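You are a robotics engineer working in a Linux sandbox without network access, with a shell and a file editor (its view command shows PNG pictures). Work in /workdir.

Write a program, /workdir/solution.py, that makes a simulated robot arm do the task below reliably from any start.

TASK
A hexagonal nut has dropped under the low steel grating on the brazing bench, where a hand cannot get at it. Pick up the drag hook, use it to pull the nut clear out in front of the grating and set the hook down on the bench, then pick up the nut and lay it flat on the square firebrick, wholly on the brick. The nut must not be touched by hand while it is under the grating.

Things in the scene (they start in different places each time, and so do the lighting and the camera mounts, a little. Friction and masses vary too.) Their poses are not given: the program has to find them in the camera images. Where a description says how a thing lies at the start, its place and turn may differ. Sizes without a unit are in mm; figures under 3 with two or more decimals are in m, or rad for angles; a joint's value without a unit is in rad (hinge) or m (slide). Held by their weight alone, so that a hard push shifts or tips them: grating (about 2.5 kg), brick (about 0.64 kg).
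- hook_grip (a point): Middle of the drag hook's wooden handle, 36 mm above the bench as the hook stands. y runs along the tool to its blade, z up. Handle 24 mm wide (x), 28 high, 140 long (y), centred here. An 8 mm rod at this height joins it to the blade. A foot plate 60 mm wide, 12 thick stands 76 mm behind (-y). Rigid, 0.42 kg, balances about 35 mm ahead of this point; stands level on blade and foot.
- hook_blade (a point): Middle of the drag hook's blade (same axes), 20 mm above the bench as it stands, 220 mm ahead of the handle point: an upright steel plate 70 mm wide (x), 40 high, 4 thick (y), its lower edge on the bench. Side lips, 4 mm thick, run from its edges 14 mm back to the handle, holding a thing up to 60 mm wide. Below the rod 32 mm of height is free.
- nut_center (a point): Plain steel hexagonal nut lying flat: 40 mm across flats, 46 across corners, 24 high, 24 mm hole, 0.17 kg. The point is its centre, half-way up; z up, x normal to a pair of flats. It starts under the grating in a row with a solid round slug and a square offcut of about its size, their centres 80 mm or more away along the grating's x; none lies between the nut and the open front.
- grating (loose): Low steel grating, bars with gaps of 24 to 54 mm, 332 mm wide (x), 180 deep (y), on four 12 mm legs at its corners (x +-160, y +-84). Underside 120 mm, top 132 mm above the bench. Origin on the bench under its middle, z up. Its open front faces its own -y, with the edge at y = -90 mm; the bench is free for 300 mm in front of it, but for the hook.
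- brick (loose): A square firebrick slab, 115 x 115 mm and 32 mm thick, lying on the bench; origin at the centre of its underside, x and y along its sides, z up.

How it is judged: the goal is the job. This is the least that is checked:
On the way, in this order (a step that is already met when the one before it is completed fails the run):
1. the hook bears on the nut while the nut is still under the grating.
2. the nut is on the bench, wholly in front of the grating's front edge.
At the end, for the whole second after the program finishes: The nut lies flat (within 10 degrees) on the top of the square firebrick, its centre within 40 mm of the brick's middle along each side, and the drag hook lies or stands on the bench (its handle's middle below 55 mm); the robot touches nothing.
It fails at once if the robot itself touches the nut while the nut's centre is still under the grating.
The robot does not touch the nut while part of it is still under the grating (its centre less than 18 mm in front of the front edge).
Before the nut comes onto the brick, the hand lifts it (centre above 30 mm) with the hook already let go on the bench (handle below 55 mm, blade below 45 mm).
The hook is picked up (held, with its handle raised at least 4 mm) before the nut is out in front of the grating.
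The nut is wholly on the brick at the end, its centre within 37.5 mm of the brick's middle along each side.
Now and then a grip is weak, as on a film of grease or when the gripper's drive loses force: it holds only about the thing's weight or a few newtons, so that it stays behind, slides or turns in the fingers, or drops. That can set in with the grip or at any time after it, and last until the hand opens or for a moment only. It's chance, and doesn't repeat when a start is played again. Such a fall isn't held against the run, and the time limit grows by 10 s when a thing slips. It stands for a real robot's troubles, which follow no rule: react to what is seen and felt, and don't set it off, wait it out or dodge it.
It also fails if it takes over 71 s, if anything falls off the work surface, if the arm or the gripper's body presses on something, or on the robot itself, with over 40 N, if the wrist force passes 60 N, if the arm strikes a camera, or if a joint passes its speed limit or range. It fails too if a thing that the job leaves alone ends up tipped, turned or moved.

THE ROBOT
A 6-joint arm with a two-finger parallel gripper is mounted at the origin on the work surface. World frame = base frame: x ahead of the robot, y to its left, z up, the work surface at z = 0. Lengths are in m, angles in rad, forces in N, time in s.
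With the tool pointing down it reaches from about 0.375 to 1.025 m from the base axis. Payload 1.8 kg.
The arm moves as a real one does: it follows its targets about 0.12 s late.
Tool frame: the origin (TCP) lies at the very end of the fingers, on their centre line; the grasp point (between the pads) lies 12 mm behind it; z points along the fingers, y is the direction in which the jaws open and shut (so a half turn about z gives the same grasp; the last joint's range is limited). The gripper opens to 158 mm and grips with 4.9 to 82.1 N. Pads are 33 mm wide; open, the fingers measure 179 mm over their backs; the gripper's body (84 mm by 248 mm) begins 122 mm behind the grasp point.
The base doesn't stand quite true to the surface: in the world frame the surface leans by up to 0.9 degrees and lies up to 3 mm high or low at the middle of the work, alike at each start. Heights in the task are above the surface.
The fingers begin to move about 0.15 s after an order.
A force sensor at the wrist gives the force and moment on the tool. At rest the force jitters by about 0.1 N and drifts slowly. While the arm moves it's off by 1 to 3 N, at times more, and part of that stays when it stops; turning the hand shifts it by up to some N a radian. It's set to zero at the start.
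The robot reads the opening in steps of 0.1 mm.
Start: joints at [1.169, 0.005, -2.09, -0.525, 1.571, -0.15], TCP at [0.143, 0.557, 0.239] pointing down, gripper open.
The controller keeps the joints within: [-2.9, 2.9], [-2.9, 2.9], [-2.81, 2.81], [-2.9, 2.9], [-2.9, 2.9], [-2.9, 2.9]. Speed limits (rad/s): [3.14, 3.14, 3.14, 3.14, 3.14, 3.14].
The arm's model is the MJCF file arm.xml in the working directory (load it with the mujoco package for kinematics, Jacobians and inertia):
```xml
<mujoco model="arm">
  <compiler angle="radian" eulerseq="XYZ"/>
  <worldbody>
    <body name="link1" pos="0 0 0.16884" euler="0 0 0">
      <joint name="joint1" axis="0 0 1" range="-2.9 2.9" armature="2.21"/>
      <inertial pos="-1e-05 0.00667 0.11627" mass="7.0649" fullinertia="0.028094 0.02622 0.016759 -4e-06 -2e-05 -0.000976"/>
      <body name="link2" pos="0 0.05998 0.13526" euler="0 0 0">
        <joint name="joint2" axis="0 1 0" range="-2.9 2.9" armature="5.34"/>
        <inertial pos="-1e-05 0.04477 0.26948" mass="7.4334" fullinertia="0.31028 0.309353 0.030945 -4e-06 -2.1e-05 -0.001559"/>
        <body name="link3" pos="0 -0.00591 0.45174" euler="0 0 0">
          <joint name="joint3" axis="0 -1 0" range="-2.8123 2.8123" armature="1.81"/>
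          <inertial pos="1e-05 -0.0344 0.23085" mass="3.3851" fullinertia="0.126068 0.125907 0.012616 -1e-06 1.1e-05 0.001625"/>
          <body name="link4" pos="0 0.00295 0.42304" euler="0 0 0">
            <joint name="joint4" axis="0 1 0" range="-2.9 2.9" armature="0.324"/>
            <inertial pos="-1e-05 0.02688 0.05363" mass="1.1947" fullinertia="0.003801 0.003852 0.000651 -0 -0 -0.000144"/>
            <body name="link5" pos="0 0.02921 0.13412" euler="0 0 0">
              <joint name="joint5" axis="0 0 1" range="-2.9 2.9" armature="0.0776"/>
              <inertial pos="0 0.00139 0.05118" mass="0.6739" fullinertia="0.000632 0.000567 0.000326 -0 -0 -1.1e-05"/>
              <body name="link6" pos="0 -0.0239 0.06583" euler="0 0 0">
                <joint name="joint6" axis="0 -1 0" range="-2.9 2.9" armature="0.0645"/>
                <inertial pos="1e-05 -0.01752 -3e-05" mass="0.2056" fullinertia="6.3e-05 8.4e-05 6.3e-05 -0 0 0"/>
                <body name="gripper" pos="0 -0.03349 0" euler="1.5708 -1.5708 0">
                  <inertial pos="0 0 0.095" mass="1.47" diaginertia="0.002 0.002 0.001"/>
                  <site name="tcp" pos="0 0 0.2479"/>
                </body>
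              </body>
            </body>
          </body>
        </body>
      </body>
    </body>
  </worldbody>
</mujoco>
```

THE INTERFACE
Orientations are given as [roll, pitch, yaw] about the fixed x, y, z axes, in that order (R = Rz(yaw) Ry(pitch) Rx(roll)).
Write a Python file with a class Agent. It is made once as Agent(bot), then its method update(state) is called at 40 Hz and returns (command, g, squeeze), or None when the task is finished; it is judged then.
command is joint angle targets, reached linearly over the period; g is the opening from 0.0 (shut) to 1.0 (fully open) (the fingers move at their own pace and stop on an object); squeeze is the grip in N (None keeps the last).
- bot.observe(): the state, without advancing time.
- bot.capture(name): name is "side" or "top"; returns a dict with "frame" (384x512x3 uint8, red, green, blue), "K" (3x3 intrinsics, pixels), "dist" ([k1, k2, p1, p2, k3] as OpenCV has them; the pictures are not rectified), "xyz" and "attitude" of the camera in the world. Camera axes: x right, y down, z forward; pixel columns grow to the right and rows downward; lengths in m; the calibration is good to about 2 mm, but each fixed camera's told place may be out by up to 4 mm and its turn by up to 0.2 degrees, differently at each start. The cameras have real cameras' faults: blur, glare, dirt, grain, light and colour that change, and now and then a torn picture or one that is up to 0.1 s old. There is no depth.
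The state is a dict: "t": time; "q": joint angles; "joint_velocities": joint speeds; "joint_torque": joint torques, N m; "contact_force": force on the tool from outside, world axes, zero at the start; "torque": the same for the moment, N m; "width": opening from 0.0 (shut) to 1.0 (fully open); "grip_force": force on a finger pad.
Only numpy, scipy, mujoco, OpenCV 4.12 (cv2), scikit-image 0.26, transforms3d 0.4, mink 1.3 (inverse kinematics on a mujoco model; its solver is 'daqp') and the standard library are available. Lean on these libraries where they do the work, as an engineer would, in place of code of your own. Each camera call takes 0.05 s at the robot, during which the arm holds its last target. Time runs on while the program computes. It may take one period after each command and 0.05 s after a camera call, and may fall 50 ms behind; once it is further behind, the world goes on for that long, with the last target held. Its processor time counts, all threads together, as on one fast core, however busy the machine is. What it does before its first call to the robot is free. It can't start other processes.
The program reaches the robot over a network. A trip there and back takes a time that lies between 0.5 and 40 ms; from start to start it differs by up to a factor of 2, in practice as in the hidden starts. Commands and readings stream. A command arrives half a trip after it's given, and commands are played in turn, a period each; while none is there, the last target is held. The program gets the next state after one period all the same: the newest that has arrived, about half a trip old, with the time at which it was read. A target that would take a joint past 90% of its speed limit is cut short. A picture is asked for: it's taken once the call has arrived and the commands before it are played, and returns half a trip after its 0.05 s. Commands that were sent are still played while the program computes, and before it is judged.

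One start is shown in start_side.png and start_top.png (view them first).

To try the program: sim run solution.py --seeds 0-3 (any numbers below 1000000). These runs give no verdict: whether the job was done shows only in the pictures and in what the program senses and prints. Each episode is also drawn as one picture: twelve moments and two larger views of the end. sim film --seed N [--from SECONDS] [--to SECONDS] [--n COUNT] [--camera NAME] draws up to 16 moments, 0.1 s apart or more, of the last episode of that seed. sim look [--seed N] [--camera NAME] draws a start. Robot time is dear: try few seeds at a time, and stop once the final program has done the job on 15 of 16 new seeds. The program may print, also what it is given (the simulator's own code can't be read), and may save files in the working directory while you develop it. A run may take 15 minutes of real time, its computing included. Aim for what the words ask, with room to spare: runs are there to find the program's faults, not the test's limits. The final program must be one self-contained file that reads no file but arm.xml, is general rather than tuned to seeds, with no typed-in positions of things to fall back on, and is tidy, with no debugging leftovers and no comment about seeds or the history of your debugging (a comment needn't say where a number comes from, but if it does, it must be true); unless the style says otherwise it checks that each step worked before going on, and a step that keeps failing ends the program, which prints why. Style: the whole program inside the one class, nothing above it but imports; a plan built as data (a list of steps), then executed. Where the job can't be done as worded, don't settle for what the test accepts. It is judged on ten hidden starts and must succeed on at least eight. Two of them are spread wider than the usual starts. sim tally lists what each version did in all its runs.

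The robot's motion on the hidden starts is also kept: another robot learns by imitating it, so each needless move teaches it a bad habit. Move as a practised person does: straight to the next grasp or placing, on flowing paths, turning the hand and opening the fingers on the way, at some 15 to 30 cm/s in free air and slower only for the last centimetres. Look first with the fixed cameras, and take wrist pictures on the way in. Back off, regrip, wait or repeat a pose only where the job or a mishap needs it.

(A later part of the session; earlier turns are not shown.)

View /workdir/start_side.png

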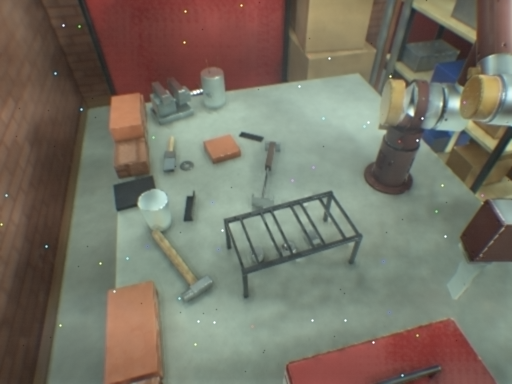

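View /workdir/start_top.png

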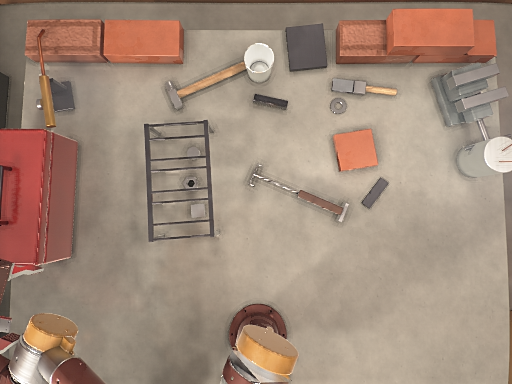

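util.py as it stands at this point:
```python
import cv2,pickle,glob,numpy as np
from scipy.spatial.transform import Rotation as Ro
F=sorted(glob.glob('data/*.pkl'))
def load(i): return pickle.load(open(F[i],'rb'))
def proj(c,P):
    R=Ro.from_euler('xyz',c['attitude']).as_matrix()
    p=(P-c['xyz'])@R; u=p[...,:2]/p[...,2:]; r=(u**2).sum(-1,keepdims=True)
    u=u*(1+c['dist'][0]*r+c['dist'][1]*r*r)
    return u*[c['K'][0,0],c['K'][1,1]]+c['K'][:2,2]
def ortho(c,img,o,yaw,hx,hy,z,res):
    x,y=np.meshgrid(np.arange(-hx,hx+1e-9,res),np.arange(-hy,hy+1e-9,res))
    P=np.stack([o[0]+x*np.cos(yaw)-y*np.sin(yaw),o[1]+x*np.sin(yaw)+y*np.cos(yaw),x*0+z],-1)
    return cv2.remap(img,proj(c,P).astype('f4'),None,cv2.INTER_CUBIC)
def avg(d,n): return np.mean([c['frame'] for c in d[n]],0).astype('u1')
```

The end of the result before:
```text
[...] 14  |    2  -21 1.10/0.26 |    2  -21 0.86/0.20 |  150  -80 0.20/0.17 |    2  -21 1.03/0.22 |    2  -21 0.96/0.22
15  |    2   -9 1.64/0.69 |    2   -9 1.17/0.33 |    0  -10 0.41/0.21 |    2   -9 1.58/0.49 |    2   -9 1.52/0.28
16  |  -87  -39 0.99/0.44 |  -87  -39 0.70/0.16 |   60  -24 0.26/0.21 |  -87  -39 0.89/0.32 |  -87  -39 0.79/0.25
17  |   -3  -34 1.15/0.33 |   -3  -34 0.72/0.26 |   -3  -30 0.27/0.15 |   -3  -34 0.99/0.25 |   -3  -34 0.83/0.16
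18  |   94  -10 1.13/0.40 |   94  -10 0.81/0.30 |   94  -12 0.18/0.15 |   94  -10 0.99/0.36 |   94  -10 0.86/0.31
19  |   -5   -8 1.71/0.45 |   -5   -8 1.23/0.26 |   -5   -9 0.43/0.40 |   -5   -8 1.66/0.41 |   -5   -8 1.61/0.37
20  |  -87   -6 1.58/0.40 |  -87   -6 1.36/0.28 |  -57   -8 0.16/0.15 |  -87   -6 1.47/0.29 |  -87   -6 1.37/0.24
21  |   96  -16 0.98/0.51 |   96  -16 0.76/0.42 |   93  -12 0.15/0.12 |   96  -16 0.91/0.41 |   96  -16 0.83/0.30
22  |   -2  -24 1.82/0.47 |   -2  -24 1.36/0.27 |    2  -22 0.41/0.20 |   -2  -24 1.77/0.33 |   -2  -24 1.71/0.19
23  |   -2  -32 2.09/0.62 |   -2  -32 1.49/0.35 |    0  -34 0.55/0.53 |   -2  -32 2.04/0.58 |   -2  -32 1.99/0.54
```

```bash
cd /workdir; cat > solution.py <<'E'
from collections import Counter, namedtuple

import cv2
import mink
import mujoco
import numpy as np
from scipy.spatial.transform import Rotation


class Agent:
    """Drags a nut from under a grating with a hook and lays it on a firebrick.

    The fixed cameras give the scene, a plan is built from it as a list of steps, and the
    steps are carried out and checked in turn. After a mishap the plan is built afresh.

    A frame is [x, y, yaw] on the bench. A pose is [x, y, z, rx, ry, yaw] of the hand, whose
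    axes are x along the jaws' travel, y along a held hook and z up the fingers.
    """

    class Mishap(Exception):
        """A step did not work; the text says why."""

    Step = namedtuple("Step", "name action args check")
    Waypoint = namedtuple("Waypoint", "pose speed")

    # Robot.
    RATE = 40
    STROKE = 0.158
    HAND_TO_TOOL = np.array([[0.0, 1, 0], [1, 0, 0], [0, 0, -1]])
    INNER_REACH = 0.385
    WRIST_RANGE = 2.75
    BENCH = np.array([-0.0006, -0.0020, 0.0042])  # z = a + b x + c y, probed with the fingertips
    WORK_AREA = np.array([0.62, 0.0, 0.0]), (0.36, 0.56)  # frame and half sizes of the search

    # Things.
    GRATING_HALF = np.array([0.166, 0.090])
    GRATING_BARS = (0.030, 0.060, 0.120, 0.160)
    HANDLE_WIDTH = 0.024
    HANDLE_TO_BLADE = 0.220
    HANDLE_TO_FOOT = 0.082
    NUT_FLATS = 0.040
    NUT_HEIGHT = 0.024
    BRICK_HALF = 0.0575
    BRICK_HEIGHT = 0.032

    # Motion.
    FAST, STEADY, DRAG, SLOW, CREEP = 0.30, 0.20, 0.14, 0.08, 0.03
    TURN_RATE = 1.2
    BLEND = 16  # periods over which a change of velocity is spread
    OPENING = 0.072
    HOOK_SQUEEZE, NUT_SQUEEZE = 35.0, 22.0
    HOOK_TIP, NUT_TIP = 0.016, 0.005  # fingertips above the underside of what they hold
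    BALANCE_GRIP = 0.032  # ahead of the handle's middle
    BLADE_CARRY, BLADE_DRAG = 0.048, 0.005  # lower edge above the bench
    DRAG_TILT = 0.13  # nose down, which keeps the hook's foot above the clutter
    BEHIND_NUT = 0.038
    PULL_OUT = 0.120  # nut's centre in front of the grating after the pull
    HAND_ROOM = 0.075  # the least that leaves room for the fingers
    HOOK_ASIDE = 0.095
    HOVER, OVER_GRATING = 0.080, 0.185
    TOUCH_FORCE, BUMP_FORCE = 5.0, 14.0
    MAX_FAILURES = 4

    def __init__(self, bot):
        cv2.setNumThreads(1)
        self.bot = bot
        model = mujoco.MjModel.from_xml_path("arm.xml")
        self.commanded = mink.Configuration(model)
        self.measured = mink.Configuration(model)
        self.limits = [mink.ConfigurationLimit(model, gain=1.0, min_distance_from_limits=0.005)]
        self.tool_task = mink.FrameTask("tcp", "site", position_cost=1.0, orientation_cost=0.3)
        self.looks = self.make_looks()
        self.state = self.pose = self.lookout = None
        self.half_turned = False
        self.opening, self.squeeze = self.STROKE, self.HOOK_SQUEEZE
        self.held = self.picked_at = None
        self.rest_force = np.zeros(3)
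        self.camera_shift = {"top": np.zeros(3), "side": np.zeros(3)}
        self.grating = self.hook = self.brick = self.nut = None
        self.job = self.run()

    def update(self, state):
        self.state = state
        try:
            next(self.job)
        except StopIteration:
            return None
        return self.joint_targets(), self.opening / self.STROKE, self.squeeze

    # ------------------------------------------------------------------ plan

    def run(self):
        """Builds the plan and executes it, afresh after each mishap, until done or given up."""
        self.commanded.update(self.state["q"])
        self.pose = self.measured_pose()
        self.lookout = self.pose[:3].copy(), self.pose[5]
        failures = Counter()
        must_look = True
        while True:
            name = "survey the bench"
            try:
                if must_look:
                    yield from self.survey()
                for name, action, args, check in self.make_plan():
                    yield from action(*args)
                    check()
                print(f"{self.state['t']:.1f} s: the nut is on the brick")
                return
            except self.Mishap as mishap:
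                print(f"{self.state['t']:.1f} s: could not {name}: {mishap}")
                failures[name] += 1
            must_look = not self.left_in_place()
            yield from self.free_hand()
            if failures[name] >= self.MAX_FAILURES:
                print(f"giving up: failed {failures[name]} times to {name}")
                yield from self.rise(self.HOVER + self.BRICK_HEIGHT)
                return

    def make_plan(self):
        """The steps that remain, given where things are now."""
        plan = []
        if self.nut_needs_hook():
            reach, pull = self.choose_pull()
            grip = self.shifted(self.hook, 0, self.HANDLE_TO_BLADE - reach)
            rest = self.choose_hook_rest(pull, reach)
            hand_frames = [grip] + [self.shifted(f, 0, -reach) for f in (pull, rest)]
            plan += [
                self.Step("reach the hook", self.reach_for, (grip, self.HOOK_TIP, hand_frames), self.check_arrived),
                self.Step("grip the hook", self.grip, ("hook", self.HOOK_SQUEEZE), self.check_held),
                self.Step("put the blade behind the nut", self.hook_behind_nut, (pull, reach), self.check_held),
                self.Step("pull the nut out", self.pull_nut, (pull, reach), self.check_nut_out),
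                self.Step("set the hook down", self.set_hook_down, (rest, reach), self.check_held),
                self.Step("let go of the hook", self.release, (), self.check_open),
            ]
        return plan + [
            self.Step("reach the nut", self.reach_nut, (), self.check_arrived),
            self.Step("grip the nut", self.grip, ("nut", self.NUT_SQUEEZE), self.check_held),
            self.Step("carry the nut to the brick", self.carry_nut, (), self.check_held),
            self.Step("let go of the nut", self.release, (), self.check_open),
            self.Step("leave the nut on the brick", self.rise, (self.HOVER + 0.05,), self.check_nut_on_brick),
        ]

    def nut_needs_hook(self):
        return self.ahead_of_grating(self.nut[:2]) < self.HAND_ROOM

    def choose_pull(self):
        """The distance from fingers to blade, and the blade's frame at the end of the pull.

        The handle is held at the balance point unless the nut lies too deep for that. The pull
        is square to the grating unless that brings the hand too near the robot's base.
        """
        depth = -self.ahead_of_grating(self.nut[:2])
        reach = np.clip(depth + self.BEHIND_NUT + 0.045, self.HANDLE_TO_BLADE - self.BALANCE_GRIP, 0.268)
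        for slant in sorted(np.radians(np.arange(-16, 17, 2)), key=abs):
            line = np.r_[self.nut[:2], self.grating[2] + slant]
            end = self.NUT_FLATS / 2 + 0.002 - (depth + self.PULL_OUT) / np.cos(slant)
            hand = [self.shifted(line, 0, y - reach)[:2] for y in np.linspace(end, self.BEHIND_NUT, 12)]
            if np.linalg.norm(hand, axis=1).min() >= self.INNER_REACH:
                return reach, self.shifted(line, 0, end)
        raise self.Mishap("no line of pull is within the arm's reach")

    def choose_hook_rest(self, pull, reach):
        """The blade's frame beside the pulled nut, with the hook on the free bench before the grating."""
        nut_x = self.to_local(self.grating, pull[:2])[0]
        brick_x = self.to_local(self.grating, self.brick[:2])[0]

        def cost(x):
            hand = self.shifted(self.grating, x, -self.GRATING_HALF[1] - reach)[:2]
            return (max(0, self.INNER_REACH - np.linalg.norm(hand)) + max(0, abs(x) - 0.115)
                    - 0.01 * abs(x - brick_x))

        x = min(nut_x - self.HOOK_ASIDE, nut_x + self.HOOK_ASIDE, key=cost)
        return self.shifted(self.grating, x, -self.GRATING_HALF[1] - 0.005)

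    def choose_nut_grip(self):
        """The hand's frame on a pair of flats: room for the fingers first, then the least turn."""
        rod = self.to_world(self.hook, [[0, y] for y in np.linspace(-self.HANDLE_TO_FOOT, self.HANDLE_TO_BLADE, 20)])
        ends = self.to_world(self.hook, [[x, y] for x in (-0.025, 0.025) for y in (-0.076, 0.215)])
        hook_points = np.vstack([rod, ends])

        def cost(yaw):
            frame = np.r_[self.nut[:2], yaw]
            fingers = self.to_world(frame, [[-0.042, 0], [0.042, 0]])
            room = np.linalg.norm(fingers[:, None] - hook_points, axis=2).min() - 0.012
            if not self.on_brick(self.nut[:2]):
                room = min(room, np.abs(self.to_local(self.brick, fingers)).max(axis=1).min() - self.BRICK_HALF)
            body = self.to_world(frame, [[x, y] for x in (-0.124, 0.124) for y in (-0.042, 0.042)])
            overhang = max(0, -min(self.ahead_of_grating(corner) for corner in body))
            overturn = max(0, abs(self.wrist_angle(frame)) - self.WRIST_RANGE + 0.2)
            return (200 * max(0, 0.025 - room) + 20 * overhang + 20 * overturn
                    + abs(yaw - self.pose[5]) + 0.2 * abs(self.wrist_angle(frame)))

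        nearest = self.pose[5] + self.wrapped(self.nut[2] - self.pose[5], np.pi / 3)
        return np.r_[self.nut[:2], min(nearest + np.arange(-3, 4) * np.pi / 3, key=cost)]

    # --------------------------------------------------------------- actions

    def reach_for(self, frame, height, later_frames=()):
        """Brings the open fingers down around a thing, ready for the frames that follow."""
        self.face(frame[2], later_frames)
        self.opening = self.OPENING
        frame = np.r_[frame[:2], self.near_yaw(frame[2])]
        path = self.way_to(self.pose_at(frame, max(self.HOVER, height + 0.045)))
        path += [self.Waypoint(self.pose_at(frame, height + 0.020), self.STEADY),
                 self.Waypoint(self.pose_at(frame, height), self.SLOW)]
        yield from self.move(path)
        yield from self.wait(0.1)

    def reach_nut(self):
        yield from self.reach_for(self.choose_nut_grip(), self.support(self.nut[:2]) + self.NUT_TIP)

    def grip(self, thing, squeeze):
        self.rest_force = self.state["contact_force"].copy()
        self.opening, self.squeeze = 0.0, squeeze
        widths = []
        while len(widths) < 1.2 * self.RATE:
            yield
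            widths.append(self.width())
            if len(widths) > 10 and widths[-1] < self.OPENING - 0.015 and np.ptp(widths[-4:]) < 0.0004:
                break
        self.held, self.picked_at = thing, self.pose.copy()

    def release(self):
        self.held = None
        self.opening = self.OPENING
        for _ in range(self.RATE):
            if self.width() > self.OPENING - 0.015:
                break
            yield

    def hook_behind_nut(self, pull, reach):
        """Lifts the hook, passes the blade over the nut and dips it behind."""
        blade = self.blade_offset(reach)
        start = self.shifted(self.hook, 0, self.HANDLE_TO_BLADE)
        behind = self.shifted(np.r_[self.nut[:2], pull[2]], 0, self.BEHIND_NUT)
        path = [self.Waypoint(self.pose_at(start, self.BLADE_CARRY), self.DRAG)]
        start_x = self.to_local(self.grating, start[:2])[0]
        ahead = self.ahead_of_grating(start[:2])
        if ahead > -0.02 and abs(start_x) > 0.105:
            # A straight line would graze the grating's front leg.
            gate = self.shifted(self.grating, np.copysign(0.095, start_x), -self.GRATING_HALF[1] - max(0.03, ahead / 2))
            path.append(self.Waypoint(self.pose_at(np.r_[gate[:2], pull[2]], self.BLADE_CARRY), self.STEADY))
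        path += [self.Waypoint(self.pose_at(self.shifted(behind, 0, -0.02), self.BLADE_CARRY), self.STEADY),
                 self.Waypoint(self.pose_at(behind, self.BLADE_CARRY - 0.008, self.DRAG_TILT / 5), self.DRAG),
                 self.Waypoint(self.pose_at(behind, self.BLADE_DRAG, self.DRAG_TILT), self.SLOW)]
        yield from self.move(path, blade)

    def pull_nut(self, pull, reach):
        meet = self.shifted(np.r_[self.nut[:2], pull[2]], 0, 0.012)
        yield from self.move([self.Waypoint(self.pose_at(meet, self.BLADE_DRAG, self.DRAG_TILT), self.SLOW),
                              self.Waypoint(self.pose_at(pull, self.BLADE_DRAG, self.DRAG_TILT), self.DRAG)],
                             self.blade_offset(reach))
        # A nut that is pushed this far turns one flat to the blade.
        self.nut = self.shifted(pull, 0, -self.NUT_FLATS / 2 - 0.002) + [0, 0, np.pi / 2]

    def set_hook_down(self, rest, reach):
        """Lifts the blade off the nut and stands the hook at its resting place."""
        blade = self.blade_offset(reach)
        here = self.point_pose(blade)[[0, 1, 5]]
        yield from self.move([self.Waypoint(self.pose_at(self.shifted(here, 0, 0.012), 0.042, 0.02), self.DRAG),
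                              self.Waypoint(self.pose_at(rest, 0.042), self.STEADY)]
                             + self.landing(rest, 0.0), blade, lands=True)
        self.hook = self.shifted(rest, 0, -self.HANDLE_TO_BLADE)

    def carry_nut(self):
        """Lifts the nut, lets the hand swing round with the arm and lands the nut on the brick."""
        here = self.pose[[0, 1, 5]]
        target = np.r_[self.brick[:2], here[2]]
        wrist = self.wrist_angle(target)
        target[2] += wrist - np.clip(wrist, -self.WRIST_RANGE + 0.2, self.WRIST_RANGE - 0.2)
        yield from self.move([self.Waypoint(self.pose_at(here, self.support(here[:2]) + 0.045), self.DRAG),
                              self.Waypoint(self.pose_at(here + 0.1 * (target - here), self.HOVER), self.STEADY),
                              self.Waypoint(self.pose_at(target, self.HOVER), self.FAST)]
                             + self.landing(target, self.BRICK_HEIGHT + self.NUT_TIP), lands=True)
        self.nut = target

    def landing(self, frame, height):
        return [self.Waypoint(self.pose_at(frame, height + 0.014), self.DRAG),
                self.Waypoint(self.pose_at(frame, height + 0.0005), self.CREEP)]

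    def rise(self, height):
        frame = self.pose[[0, 1, 5]]
        if self.pose[2] < self.pose_at(frame, height)[2]:
            yield from self.move([self.Waypoint(self.pose_at(frame, height), self.STEADY)], guarded=False)

    def wait(self, seconds):
        for _ in range(round(seconds * self.RATE)):
            yield

    # -------------------------------------------------------------- recovery

    def left_in_place(self):
        """Whether the thing slid out of the fingers right where it was picked up."""
        if self.held is None or self.is_holding():
            return False
        return 0.01 < self.pose[2] - self.picked_at[2] and np.linalg.norm((self.pose - self.picked_at)[:2]) < 0.015

    def free_hand(self):
        """Puts down whatever is still held, and opens the fingers."""
        try:
            if self.held == "hook" and self.is_holding():
                yield from self.stand_hook_clear()
            elif self.held == "nut" and self.is_holding():
                frame = self.picked_at[[0, 1, 5]]
                yield from self.move(self.way_to(self.pose_at(frame, self.HOVER))
                                     + self.landing(frame, self.support(frame[:2]) + self.NUT_TIP), lands=True)
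        except self.Mishap as mishap:
            print(f"{self.state['t']:.1f} s: while putting the {self.held} down: {mishap}")
        if self.held == "nut":
            self.nut[:2] = self.pose[:2]
        yield from self.release()

    def stand_hook_clear(self):
        reach, rest = self.hook_use
        blade = self.blade_offset(reach)
        here = self.point_pose(blade)
        depth = -self.ahead_of_grating(here[:2])
        if depth > -0.02:
            out = here.copy()
            out[:2] = self.shifted(here[[0, 1, 5]], 0, -depth - 0.03)[:2]
            yield from self.move([self.Waypoint(out, self.DRAG)], blade, guarded=False)
        yield from self.set_hook_down(rest, reach)

    # ---------------------------------------------------------------- checks

    def width(self):
        return self.state["width"] * self.STROKE

    def is_holding(self):
        low, high = {"hook": (0.021, 0.030), "nut": (0.036, 0.049)}[self.held]
        return low < self.width() < high

    def check_held(self):
        if not self.is_holding():
            raise self.Mishap(f"the {self.held} is not in the fingers (they are {self.width() * 1000:.0f} mm apart)")

    def check_open(self):
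        if self.width() < self.OPENING - 0.016:
            raise self.Mishap("the fingers did not open")

    def check_arrived(self):
        error = np.linalg.norm((self.measured_pose() - self.pose)[:3])
        if error > 0.010:
            raise self.Mishap(f"the hand stopped {error * 1000:.0f} mm from its target")

    def check_nut_out(self):
        self.check_held()
        self.views = self.capture(1)

    def check_nut_on_brick(self):
        self.views = self.capture(1)

    # ---------------------------------------------------------------- motion

    def pose_at(self, frame, height, tilt=0.0):
        return np.r_[frame[:2], self.bench(frame[:2]) + height, -tilt, 0.0, self.near_yaw(frame[2])]

    def near_yaw(self, yaw):
        return self.pose[5] + self.wrapped(yaw - self.pose[5], 2 * np.pi)

    def blade_offset(self, reach):
        """The middle of the blade's lower edge, from the fingertips, in the hand's axes."""
        return np.array([0.0, reach, -self.HOOK_TIP])

    def point_pose(self, offset):
        return self.pose + np.r_[Rotation.from_euler("xyz", self.pose[3:]).apply(offset), 0, 0, 0]

    def way_to(self, goal):
        """Waypoints through free air: up from the bench, over the grating, round the base."""
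        path = []
        start = self.pose.copy()
        if np.linalg.norm((goal - start)[:2]) < 0.02:
            return [self.Waypoint(np.r_[goal[:2], min(start[2], goal[2]), goal[3:]], self.STEADY)]
        clear = self.bench(start[:2]) + self.HOVER - 0.015
        if start[2] < clear:
            start[2] = clear
            path.append(self.Waypoint(start, self.STEADY))
        line = np.linspace(start, goal, 21)
        radius = np.linalg.norm(line[:, :2], axis=1)
        least = min(radius[0], radius[-1], self.INNER_REACH + 0.06)
        line[:, :2] *= np.maximum(1, least / radius)[:, None]
        above = (np.abs(self.to_local(self.grating, line[:, :2])) < self.GRATING_HALF + 0.065).all(axis=1)
        if above.any():
            knots = np.r_[0, np.flatnonzero(above), 20]
            heights = np.r_[start[2], np.maximum(line[above, 2], self.OVER_GRATING), goal[2]]
            line[:, 2] = np.interp(np.arange(21), knots, heights)
        return path + [self.Waypoint(pose, self.FAST) for pose in line[1:]]

    def move(self, path, offset=(0.0, 0.0, 0.0), lands=False, guarded=True):
        """Leads a point fixed in the hand through the waypoints, with the corners rounded.

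        A bump or an empty grip is a mishap. A move that lands ends as soon as it touches down.
        """
        knots = np.array([self.point_pose(offset)] + [w.pose for w in path])
        arms = Rotation.from_euler("xyz", knots[:, 3:]).apply(offset)
        lengths = np.maximum(*(np.linalg.norm(np.diff(p, axis=0), axis=1) for p in (knots[:, :3], knots[:, :3] - arms)))
        turns = np.linalg.norm(np.diff(knots[:, 3:], axis=0), axis=1)
        times = np.r_[0, np.cumsum(np.maximum(lengths / [w.speed for w in path], turns / self.TURN_RATE) + 1e-6)]
        window = np.hanning(self.BLEND + 2)[1:-1]
        ticks = np.arange(2 - self.BLEND, times[-1] * self.RATE + self.BLEND) / self.RATE
        poses = np.stack([np.convolve(np.interp(ticks, times, column), window / window.sum(), "valid")
                          for column in knots.T], axis=1)
        poses[:, :3] -= Rotation.from_euler("xyz", poses[:, 3:]).apply(offset)
        if lands:
            poses = np.vstack([poses] + [poses[-1]] * 3)
        for pose in poses:
            self.pose = pose
            yield
            force = self.state["contact_force"] - self.rest_force
            if lands and force[2] > self.TOUCH_FORCE and np.linalg.norm((pose - poses[-1])[:2]) < 0.005:
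                self.halt()
                return
            if guarded and np.linalg.norm(force) > self.BUMP_FORCE:
                self.halt()
                raise self.Mishap(f"the hand bumped into something ({np.linalg.norm(force):.0f} N)")
            if guarded and self.held and not self.is_holding():
                self.halt()
                self.check_held()

    def halt(self):
        self.pose = self.measured_pose()

    def face(self, yaw, frames):
        """Picks, of the two like grips half a turn apart, the nearer one that the wrist allows."""
        def cost(half_turn):
            turn = self.wrapped(yaw + half_turn - self.pose[5], 2 * np.pi)
            yaws = [self.pose[5] + turn + self.wrapped(f[2] - yaw, 2 * np.pi) for f in frames]
            wrists = [abs(self.wrist_angle(np.r_[f[:2], y])) for f, y in zip(frames, yaws)]
            return abs(turn) + 100 * max(0, max(wrists) - self.WRIST_RANGE), turn

        if not len(frames):
            return
        half_turn = min(0, np.pi, key=cost)
        if half_turn:
            self.half_turned = not self.half_turned
            self.pose = self.pose * [1, 1, 1, -1, -1, 1]
        self.pose[5] = yaw - cost(half_turn)[1]

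    def wrist_angle(self, frame):
        """The last joint's angle, near enough, with the hand upright at this frame."""
        swing = np.arctan2(frame[1], frame[0]) - np.arctan2(self.pose[1], self.pose[0])
        return self.commanded.q[5] + swing - (frame[2] - self.pose[5])

    def hand_to_tool(self):
        return np.diag([-1, -1, 1]) @ self.HAND_TO_TOOL if self.half_turned else self.HAND_TO_TOOL

    def measured_pose(self):
        self.measured.update(self.state["q"])
        tool = self.measured.get_transform_frame_to_world("tcp", "site")
        angles = Rotation.from_matrix(tool.rotation().as_matrix() @ self.hand_to_tool().T).as_euler("xyz")
        if self.pose is not None:
            angles[2] = self.near_yaw(angles[2])
        return np.r_[tool.translation(), angles]

    def joint_targets(self):
        rotation = Rotation.from_euler("xyz", self.pose[3:]).as_matrix() @ self.hand_to_tool()
        self.tool_task.set_target(mink.SE3.from_rotation_and_translation(mink.SO3.from_matrix(rotation), self.pose[:3]))
        for _ in range(2):
            step = mink.solve_ik(self.commanded, [self.tool_task], 1.0, "daqp", damping=1e-6, limits=self.limits)
            self.commanded.integrate_inplace(step, 1.0)
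        return self.commanded.q.copy()

    # -------------------------------------------------------------- geometry

    def bench(self, xy):
        return self.BENCH[0] + np.asarray(xy) @ self.BENCH[1:]

    def on_brick(self, xy):
        return np.abs(self.to_local(self.brick, xy)).max() < self.BRICK_HALF

    def support(self, xy):
        return self.BRICK_HEIGHT if self.on_brick(xy) else 0.0

    def ahead_of_grating(self, xy):
        return -self.to_local(self.grating, xy)[1] - self.GRATING_HALF[1]

    def to_world(self, frame, xy):
        return frame[:2] + np.asarray(xy) @ self.turned(frame[2]).T

    def to_local(self, frame, xy):
        return (np.asarray(xy) - frame[:2]) @ self.turned(frame[2])

    def shifted(self, frame, x, y):
        return np.r_[self.to_world(frame, [x, y]), frame[2]]

    @staticmethod
    def turned(yaw):
        return np.array([[np.cos(yaw), -np.sin(yaw)], [np.sin(yaw), np.cos(yaw)]])

    @staticmethod
    def wrapped(angle, period):
        return (angle + period / 2) % period - period / 2

    @staticmethod
    def grid(half, step):
        axes = [np.arange(-round(h / step), round(h / step) + 1) * step for h in half]
        return np.stack(np.meshgrid(*axes), axis=-1)

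    # ---------------------------------------------------------------- vision

    def survey(self):
        """Finds everything, with the arm out of the cameras' way."""
        position, yaw = self.lookout
        if np.linalg.norm(self.pose[:3] - position) > 0.05:
            yaw = self.near_yaw(yaw + np.pi * self.half_turned)
            yield from self.move(self.way_to(np.r_[position, 0, 0, yaw]))
            yield from self.wait(0.1)
        views = self.capture(3)
        if self.grating is None:
            self.find_fixtures(views)
        else:
            self.hook = self.find_hook(views)
        self.nut = self.find_nut(views)

    def capture(self, count):
        """A view from each camera; the median of several pictures rids it of grain and tears."""
        views = []
        for name in ("top", "side"):
            shots = [self.bot.capture(name) for _ in range(count)]
            image = np.median([shot["frame"] for shot in shots], axis=0).astype(np.float32)
            views.append(dict(shots[0], name=name, image=image,
                              R=Rotation.from_euler("xyz", shots[0]["attitude"]).as_matrix()))
        return views

    def eye(self, view):
        return view["xyz"] + self.camera_shift[view["name"]]

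    def sample(self, view, xy, height):
        """The logarithm of the colour seen at these places, this high above the bench."""
        points = np.concatenate([xy, (self.bench(xy) + height)[..., None]], axis=-1)
        rays = (points - self.eye(view)) @ view["R"]
        uv = rays[..., :2] / rays[..., 2:]
        r2 = (uv ** 2).sum(axis=-1, keepdims=True)
        k1, k2, _, _, k3 = view["dist"]
        uv = uv * (1 + r2 * (k1 + r2 * (k2 + r2 * k3)))
        pixels = (uv * np.diag(view["K"])[:2] + view["K"][:2, 2]).astype(np.float32)
        return np.log(15 + cv2.remap(view["image"], pixels, None, cv2.INTER_LINEAR, borderMode=cv2.BORDER_REPLICATE))

    @staticmethod
    def square(size, step):
        return np.ones((int(size / step) | 1,) * 2, np.uint8)

    def darkness(self, colour, step, size):
        grey = cv2.GaussianBlur(colour.mean(axis=2), (0, 0), 0.0015 / step)
        return cv2.morphologyEx(grey, cv2.MORPH_BLACKHAT, self.square(size, step))

    @staticmethod
    def redness(colour, step):
        red = cv2.GaussianBlur(colour[..., 0] - colour[..., 1], (0, 0), 0.002 / step)
        return red - np.median(red)

    def grating_cue(self, colour, step):
        return np.minimum(self.darkness(colour, step, 0.022), 0.4)

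    def handle_cue(self, colour, step):
        """Narrow, dark and red, and not the rim of something broad and red."""
        red = self.redness(colour, step)
        broad = cv2.morphologyEx(red, cv2.MORPH_OPEN, self.square(0.050, step))
        broad = np.maximum(broad, cv2.dilate(broad, self.square(0.020, step)) - 0.1)
        return np.clip(red - broad, 0, 0.3) * np.clip(self.darkness(colour, step, 0.060) / 0.25, 0, 1)

    def brick_cue(self, colour, step):
        return np.clip(self.redness(colour, step), 0, 0.5)

    def grating_shape(self, xy):
        x, y = np.abs(xy[..., 0]), np.abs(xy[..., 1])
        bars = np.any([np.abs(x - bar) < 0.0035 for bar in self.GRATING_BARS], axis=0)
        return (bars | (y > 0.078)) & (x < self.GRATING_HALF[0]) & (y < self.GRATING_HALF[1])

    def make_looks(self):
        """For each thing: its cue, its height, and coarse and fine filters matched to its outline."""
        def box(*half):
            return lambda xy: (np.abs(xy) < half).all(axis=-1)

        def filters(shape, half, step, yaws):
            bank = []
            for yaw in yaws:
                cells = self.grid(np.abs(self.turned(yaw)) @ half, step) @ self.turned(yaw)
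                inside = np.mean([shape(cells + step * d) for d in self.grid((1 / 3, 1 / 3), 1 / 3).reshape(-1, 2)], axis=0)
                around = box(*half)(cells) * (1 - inside)
                bank.append((yaw, (inside / inside.sum() - 1.3 * around / around.sum()).astype(np.float32)))
            return step, bank

        looks = {}
        for name, cue, shape, half, height, period, turn in (
                ("grating", self.grating_cue, self.grating_shape, (0.176, 0.100), 0.125, 180, 3),
                ("hook", self.handle_cue, box(0.012, 0.070), (0.032, 0.096), 0.046, 180, 6),
                ("brick", self.brick_cue, box(self.BRICK_HALF, self.BRICK_HALF), (0.084, 0.084), 0.030, 90, 10)):
            looks[name] = dict(cue=cue, height=height, half=half,
                               coarse=filters(shape, half, 0.005, np.radians(np.arange(0, period, turn))),
                               fine=filters(shape, half, 0.002, np.radians(np.linspace(-turn, turn, 13))))
        return looks

    def match(self, views, name, level, frame, half):
        """The frame, within the given window, at which the views look most like the thing."""
        look = self.looks[name]
        step, bank = look[level]
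        xy = self.to_world(frame, self.grid(half, step))
        cue = np.mean([look["cue"](self.sample(view, xy, look["height"]), step) for view in views], axis=0)
        best, found = -np.inf, None
        for yaw, kernel in bank:
            _, score, _, (column, row) = cv2.minMaxLoc(cv2.filter2D(cue, -1, kernel, borderType=cv2.BORDER_REPLICATE))
            if score > best:
                best, found = score, np.r_[xy[row, column], frame[2] + yaw]
        self.scores.append((name, level, round(best, 2)))
        if best < 0.02:
            raise self.Mishap(f"the {name} is not to be seen")
        return found

    scores = []

    def locate(self, views, name, fine_views):
        """Searches the work area in all views, then measures the thing in each of fine_views."""
        rough = self.match(views, name, "coarse", *self.WORK_AREA)
        return [self.match([view], name, "fine", rough, np.add(self.looks[name]["half"], 0.025)) for view in fine_views]

    def find_fixtures(self, views):
        """Finds grating, hook and brick; the grating, seen by both cameras, evens out their errors."""
        self.camera_shift = {view["name"]: np.zeros(3) for view in views}
        sightings = self.locate(views, "grating", views)
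        grating = np.mean(sightings, axis=0)
        for view, sighting in zip(views, sightings):
            self.camera_shift[view["name"]][:2] = (grating - sighting)[:2]
        self.brick, = self.locate(views, "brick", views[:1])
        self.hook = self.find_hook(views)
        if self.to_local(grating, self.hook[:2])[1] > 0:
            grating[2] -= np.pi
        self.grating = grating

    def find_hook(self, views):
        """The handle's frame, with y towards the end from which the rod runs."""
        handle, = self.locate(views, "hook", views[:1])

        def rod_contrast(frame):
            xy = self.to_world(self.shifted(frame, 0, 0.145), self.grid((0.016, 0.050), 0.002))
            grey = self.sample(views[0], xy, 0.036).mean(axis=2)
            return np.median(np.abs(grey[:, 8:] - 2 * grey[:, 4:-4] + grey[:, :-8])[:, 2:-2].max(axis=1))

        self.scores.append(sorted(round(float(rod_contrast(f)), 2) for f in (handle, handle - [0, 0, np.pi])))
        return max(handle, handle - [0, 0, np.pi], key=rod_contrast)

    def unhidden(self, view, xy, height):
        """Where the camera's line of sight misses the bars of the grating."""
        eye = self.eye(view)
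        clear = np.ones(xy.shape[:2], bool)
        for level in (0.120, 0.126, 0.132):
            share = (level - height) / (eye[2] - height)
            clear &= ~self.grating_shape(self.to_local(self.grating, xy + share * (eye[:2] - xy)))
        return cv2.erode(clear.astype(np.uint8), np.ones((3, 3), np.uint8)).astype(np.float32)

    def hole_map(self, view, xy, height, step):
        """How much each place looks like the nut's hole: darker than the ring about it on all sides."""
        seen = self.unhidden(view, xy, height)
        grey = self.sample(view, xy, height).mean(axis=2) * seen
        cells = self.grid((0.020, 0.020), step)
        radius, angle = np.linalg.norm(cells, axis=-1), np.arctan2(cells[..., 1], cells[..., 0])

        def mean(patch):
            kernel = (patch / patch.sum()).astype(np.float32)
            share = np.maximum(cv2.filter2D(seen, -1, kernel), 1e-3)
            return cv2.filter2D(grey, -1, kernel) / share, share

        hole, hole_seen = mean(radius < 0.009)
        ring = (radius > 0.013) & (radius < 0.019)
        sectors, weights = map(np.array, zip(*(mean(ring & (np.cos(angle - k * np.pi / 4) > 0.92)) for k in range(8))))
        level = np.average(sectors, axis=0, weights=weights)
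        spread = np.sqrt(np.average((sectors - level) ** 2, axis=0, weights=weights))
        return (level - hole - 1.3 * spread) * np.minimum(2 * hole_seen, 1) * np.minimum(weights.sum(axis=0) / 5, 1)

    def spot_nut(self, views, frame, half, support):
        """The score and place of the likeliest nut in a window."""
        step, rim = 0.0015, 14
        xy = self.to_world(frame, self.grid(np.add(half, rim * step), step))
        top, side = (self.hole_map(view, xy, support + 0.022, step) for view in views)
        score = np.maximum(top, 0) + cv2.GaussianBlur(cv2.dilate(np.maximum(side, 0), np.ones((3, 3))), (0, 0), 1)
        _, best, _, (column, row) = cv2.minMaxLoc(score[rim:-rim, rim:-rim])
        return best, xy[row + rim, column + rim]

    def nut_yaw(self, view, place, support):
        """The direction of a pair of flats, from the sixfold pattern of the nut's edges."""
        cells = self.grid((0.030, 0.030), 0.001)
        grey = cv2.GaussianBlur(self.sample(view, place + cells, support + 0.022).mean(axis=2), (0, 0), 1.2)
        slope = cv2.Sobel(grey, -1, 1, 0) + 1j * cv2.Sobel(grey, -1, 0, 1)
        slope = slope[np.linalg.norm(cells, axis=-1) < 0.026]
        return np.angle(np.sum(np.abs(slope) * np.exp(6j * np.angle(slope)))) / 6

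    def find_nut(self, views):
        """Looks under the grating and, once the nut has been moved, wherever it may have got to."""
        windows = [(self.grating, (0.140, 0.085), 0.0)]
        if self.nut is not None:
            windows += [(self.shifted(self.grating, 0, -0.150), (0.150, 0.080), 0.0), (self.nut, (0.120, 0.120), 0.0),
                        (self.brick, (self.BRICK_HALF,) * 2, self.BRICK_HEIGHT)]
        finds = [self.spot_nut(views, *window) + (window[2],) for window in windows]
        score, place, support = max((f for f in finds if (f[2] > 0) == self.on_brick(f[1]) or f is finds[0]), key=lambda f: f[0])
        self.scores.append(("nut", round(score, 2)))
        if score < 0.3:
            raise self.Mishap("the nut is not to be seen lying flat")
        return np.r_[place, self.nut_yaw(views[0], place, support)]
E
sed -i 's/^            hand_frames = \[grip\]/            self.hook_use = reach, rest\n&/' solution.py
cat > t3.py <<'E'
from util import *
from solution import Agent
import time
np.set_printoptions(precision=3,suppress=True,linewidth=200)
class Bot:
    def capture(s,n): s.k+=1; return s.d[n][s.k%3]
b=Bot(); A=Agent(b)
for i in range(len(F)):
    b.d=load(i); b.k=0; A.grating=A.nut=None; A.scores.clear(); A.state=b.d['st']; A.pose=None; A.pose=A.measured_pose(); A.lookout=A.pose[:3],0
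    t=time.time(); list(A.survey()); t=time.time()-t
    reach,pull=A.choose_pull()
    print(i,f'{t:.2f}',A.grating,A.hook,A.brick,A.to_local(A.grating,A.nut[:2]),round(pull[2]-A.grating[2],2),[s[-1] if isinstance(s,tuple) else s for s in A.scores])
E
python t3.py
```

```text
0 0.59 [ 0.49   0.195 -0.044] [ 0.477 -0.165  0.017] [ 0.595 -0.393  0.058] [ 0.086 -0.021] 0.0 [0.2, 0.24, 0.17, 0.26, 0.32, 0.15, 0.18, [0.02, 0.32], 1.02]
1 0.57 [0.56  0.203 0.074] [ 0.679 -0.103  0.279] [ 0.522 -0.395  1.425] [-0.    -0.033] 0.0 [0.14, 0.17, 0.19, 0.3, 0.37, 0.12, 0.11, [0.23, 1.03], 0.97]
2 0.54 [ 0.54   0.35  -0.061] [ 0.499 -0.187 -0.332] [ 0.405 -0.382  0.087] [ 0.002 -0.021] 0.0 [0.18, 0.19, 0.21, 0.25, 0.33, 0.15, 0.18, [0.12, 0.42], 1.75]
3 0.59 [0.574 0.285 0.017] [ 0.58 -0.07 -0.14] [ 0.63  -0.33   0.233] [ 0.089 -0.021] 0.0 [0.19, 0.25, 0.25, 0.28, 0.33, 0.18, 0.22, [0.03, 0.47], 1.28]
4 0.60 [ 0.531  0.374 -0.052] [ 0.83   0.306 -0.017] [ 0.528 -0.395  0.116] [-0.005 -0.008] 0.0 [0.19, 0.18, 0.27, 0.18, 0.26, 0.15, 0.21, [0.05, 0.17], 1.35]
5 0.56 [0.461 0.331 0.048] [ 0.633 -0.049 -0.157] [ 0.418 -0.36   0.145] [-0.091 -0.01 ] 0.03 [0.19, 0.15, 0.25, 0.27, 0.33, 0.14, 0.17, [0.03, 0.5], 2.09]
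6 0.61 [0.441 0.289 0.122] [ 0.494 -0.221  0.262] [ 0.41  -0.397  1.367] [-0.088 -0.039] 0.03 [0.24, 0.29, 0.24, 0.28, 0.35, 0.11, 0.14, [0.09, 0.54], 1.01]
7 0.57 [ 0.521  0.295 -0.057] [ 0.565 -0.06  -0.297] [ 0.57  -0.373  0.029] [ 0.086 -0.027] 0.0 [0.2, 0.23, 0.24, 0.29, 0.36, 0.2, 0.23, [0.02, 0.71], 1.51]
8 0.58 [0.499 0.294 0.061] [ 0.474 -0.046  0.227] [ 0.458 -0.395  0.204] [-0.087 -0.011] 0.0 [0.17, 0.16, 0.25, 0.18, 0.16, 0.18, 0.23, [0.06, 0.41], 1.06]
9 0.57 [0.531 0.277 0.065] [ 0.517 -0.141  0.332] [ 0.466 -0.374  1.28 ] [-0.006 -0.024] 0.0 [0.2, 0.25, 0.2, 0.24, 0.31, 0.16, 0.2, [0.03, 0.8], 1.07]
10 0.57 [0.532 0.272 0.035] [ 0.575 -0.047  0.192] [ 0.606 -0.366  1.367] [ 0.09  -0.037] 0.0 [0.14, 0.25, 0.11, 0.29, 0.38, 0.13, 0.19, [0.03, 0.45], 0.88]
11 0.57 [ 0.524  0.231 -0.118] [ 0.522 -0.238 -0.262] [ 0.436 -0.454  0.058] [ 0.092 -0.029] 0.0 [0.09, 0.11, 0.17, 0.17, 0.13, 0.1, 0.08, [0.02, 0.11], 0.74]
12 0.59 [0.564 0.328 3.063] [0.83 0.49 0.  ] [ 0.608 -0.235  1.309] [0.09  0.033] 0.0 [0.19, 0.24, 0.26, 0.26, 0.33, 0.07, 0.14, [0.25, 0.28], 1.39]
13 0.58 [ 0.483  0.286 -0.061] [ 0.485 -0.115  0.314] [ 0.543 -0.341  0.291] [-0.093 -0.009] 0.07 [0.14, 0.13, 0.23, 0.24, 0.29, 0.16, 0.17, [0.07, 0.78], 0.7]
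14 0.60 [0.571 0.282 0.087] [ 0.662 -0.135 -0.035] [ 0.497 -0.301  1.309] [ 0.   -0.02] 0.0 [0.17, 0.19, 0.27, 0.28, 0.35, 0.11, 0.13, [0.04, 0.41], 0.91]
15 0.55 [ 0.524  0.298 -0.118] [ 0.513 -0.115 -0.052] [ 0.457 -0.375  0.145] [ 0.002 -0.009] 0.0 [0.21, 0.2, 0.27, 0.3, 0.39, 0.11, 0.21, [0.03, 0.76], 1.45]
16 0.63 [ 0.551  0.308 -0.039] [ 0.52  -0.08   0.524] [ 0.493 -0.315  1.367] [-0.087 -0.039] 0.0 [0.16, 0.21, 0.26, 0.27, 0.33, 0.16, 0.2, [0.04, 0.76], 0.78]
17 0.58 [0.569 0.151 0.061] [ 0.505 -0.22  -0.367] [ 0.627 -0.228  1.28 ] [-0.004 -0.033] 0.0 [0.2, 0.29, 0.18, 0.26, 0.31, 0.14, 0.17, [0.02, 0.51], 0.85]
18 0.58 [ 0.508  0.227 -0.096] [ 0.537 -0.087  0.   ] [ 0.493 -0.398  0.262] [ 0.094 -0.012] 0.0 [0.19, 0.23, 0.24, 0.21, 0.22, 0.17, 0.2, [0.02, 0.58], 0.9]
19 0.58 [0.487 0.304 0.074] [ 0.396 -0.203 -0.262] [ 0.508 -0.308  0.233] [-0.005 -0.008] 0.0 [0.17, 0.21, 0.22, 0.28, 0.34, 0.13, 0.15, [0.21, 0.7], 1.6]
20 0.61 [ 0.539  0.35  -0.026] [ 0.497 -0.057  0.14 ] [ 0.55  -0.325  1.28 ] [-0.088 -0.008] 0.0 [0.15, 0.13, 0.22, 0.28, 0.36, 0.17, 0.2, [0.04, 0.45], 1.39]
21 0.64 [0.537 0.266 0.105] [ 0.548 -0.092  0.035] [ 0.568 -0.31   0.087] [ 0.096 -0.017] 0.0 [0.11, 0.22, 0.19, 0.29, 0.37, 0.15, 0.19, [0.02, 0.62], 0.76]
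22 0.58 [ 0.473  0.198 -0.096] [ 0.396 -0.183 -0.244] [ 0.403 -0.428  1.484] [-0.001 -0.023] 0.0 [0.19, 0.22, 0.25, 0.25, 0.31, 0.13, 0.15, [0.06, 0.59], 1.66]
23 0.52 [0.441 0.314 0.113] [ 0.464 -0.197 -0.297] [ 0.61  -0.24   0.204] [-0.001 -0.031] 0.0 [0.16, 0.16, 0.22, 0.3, 0.37, 0.15, 0.19, [0.02, 0.44], 1.84]
```

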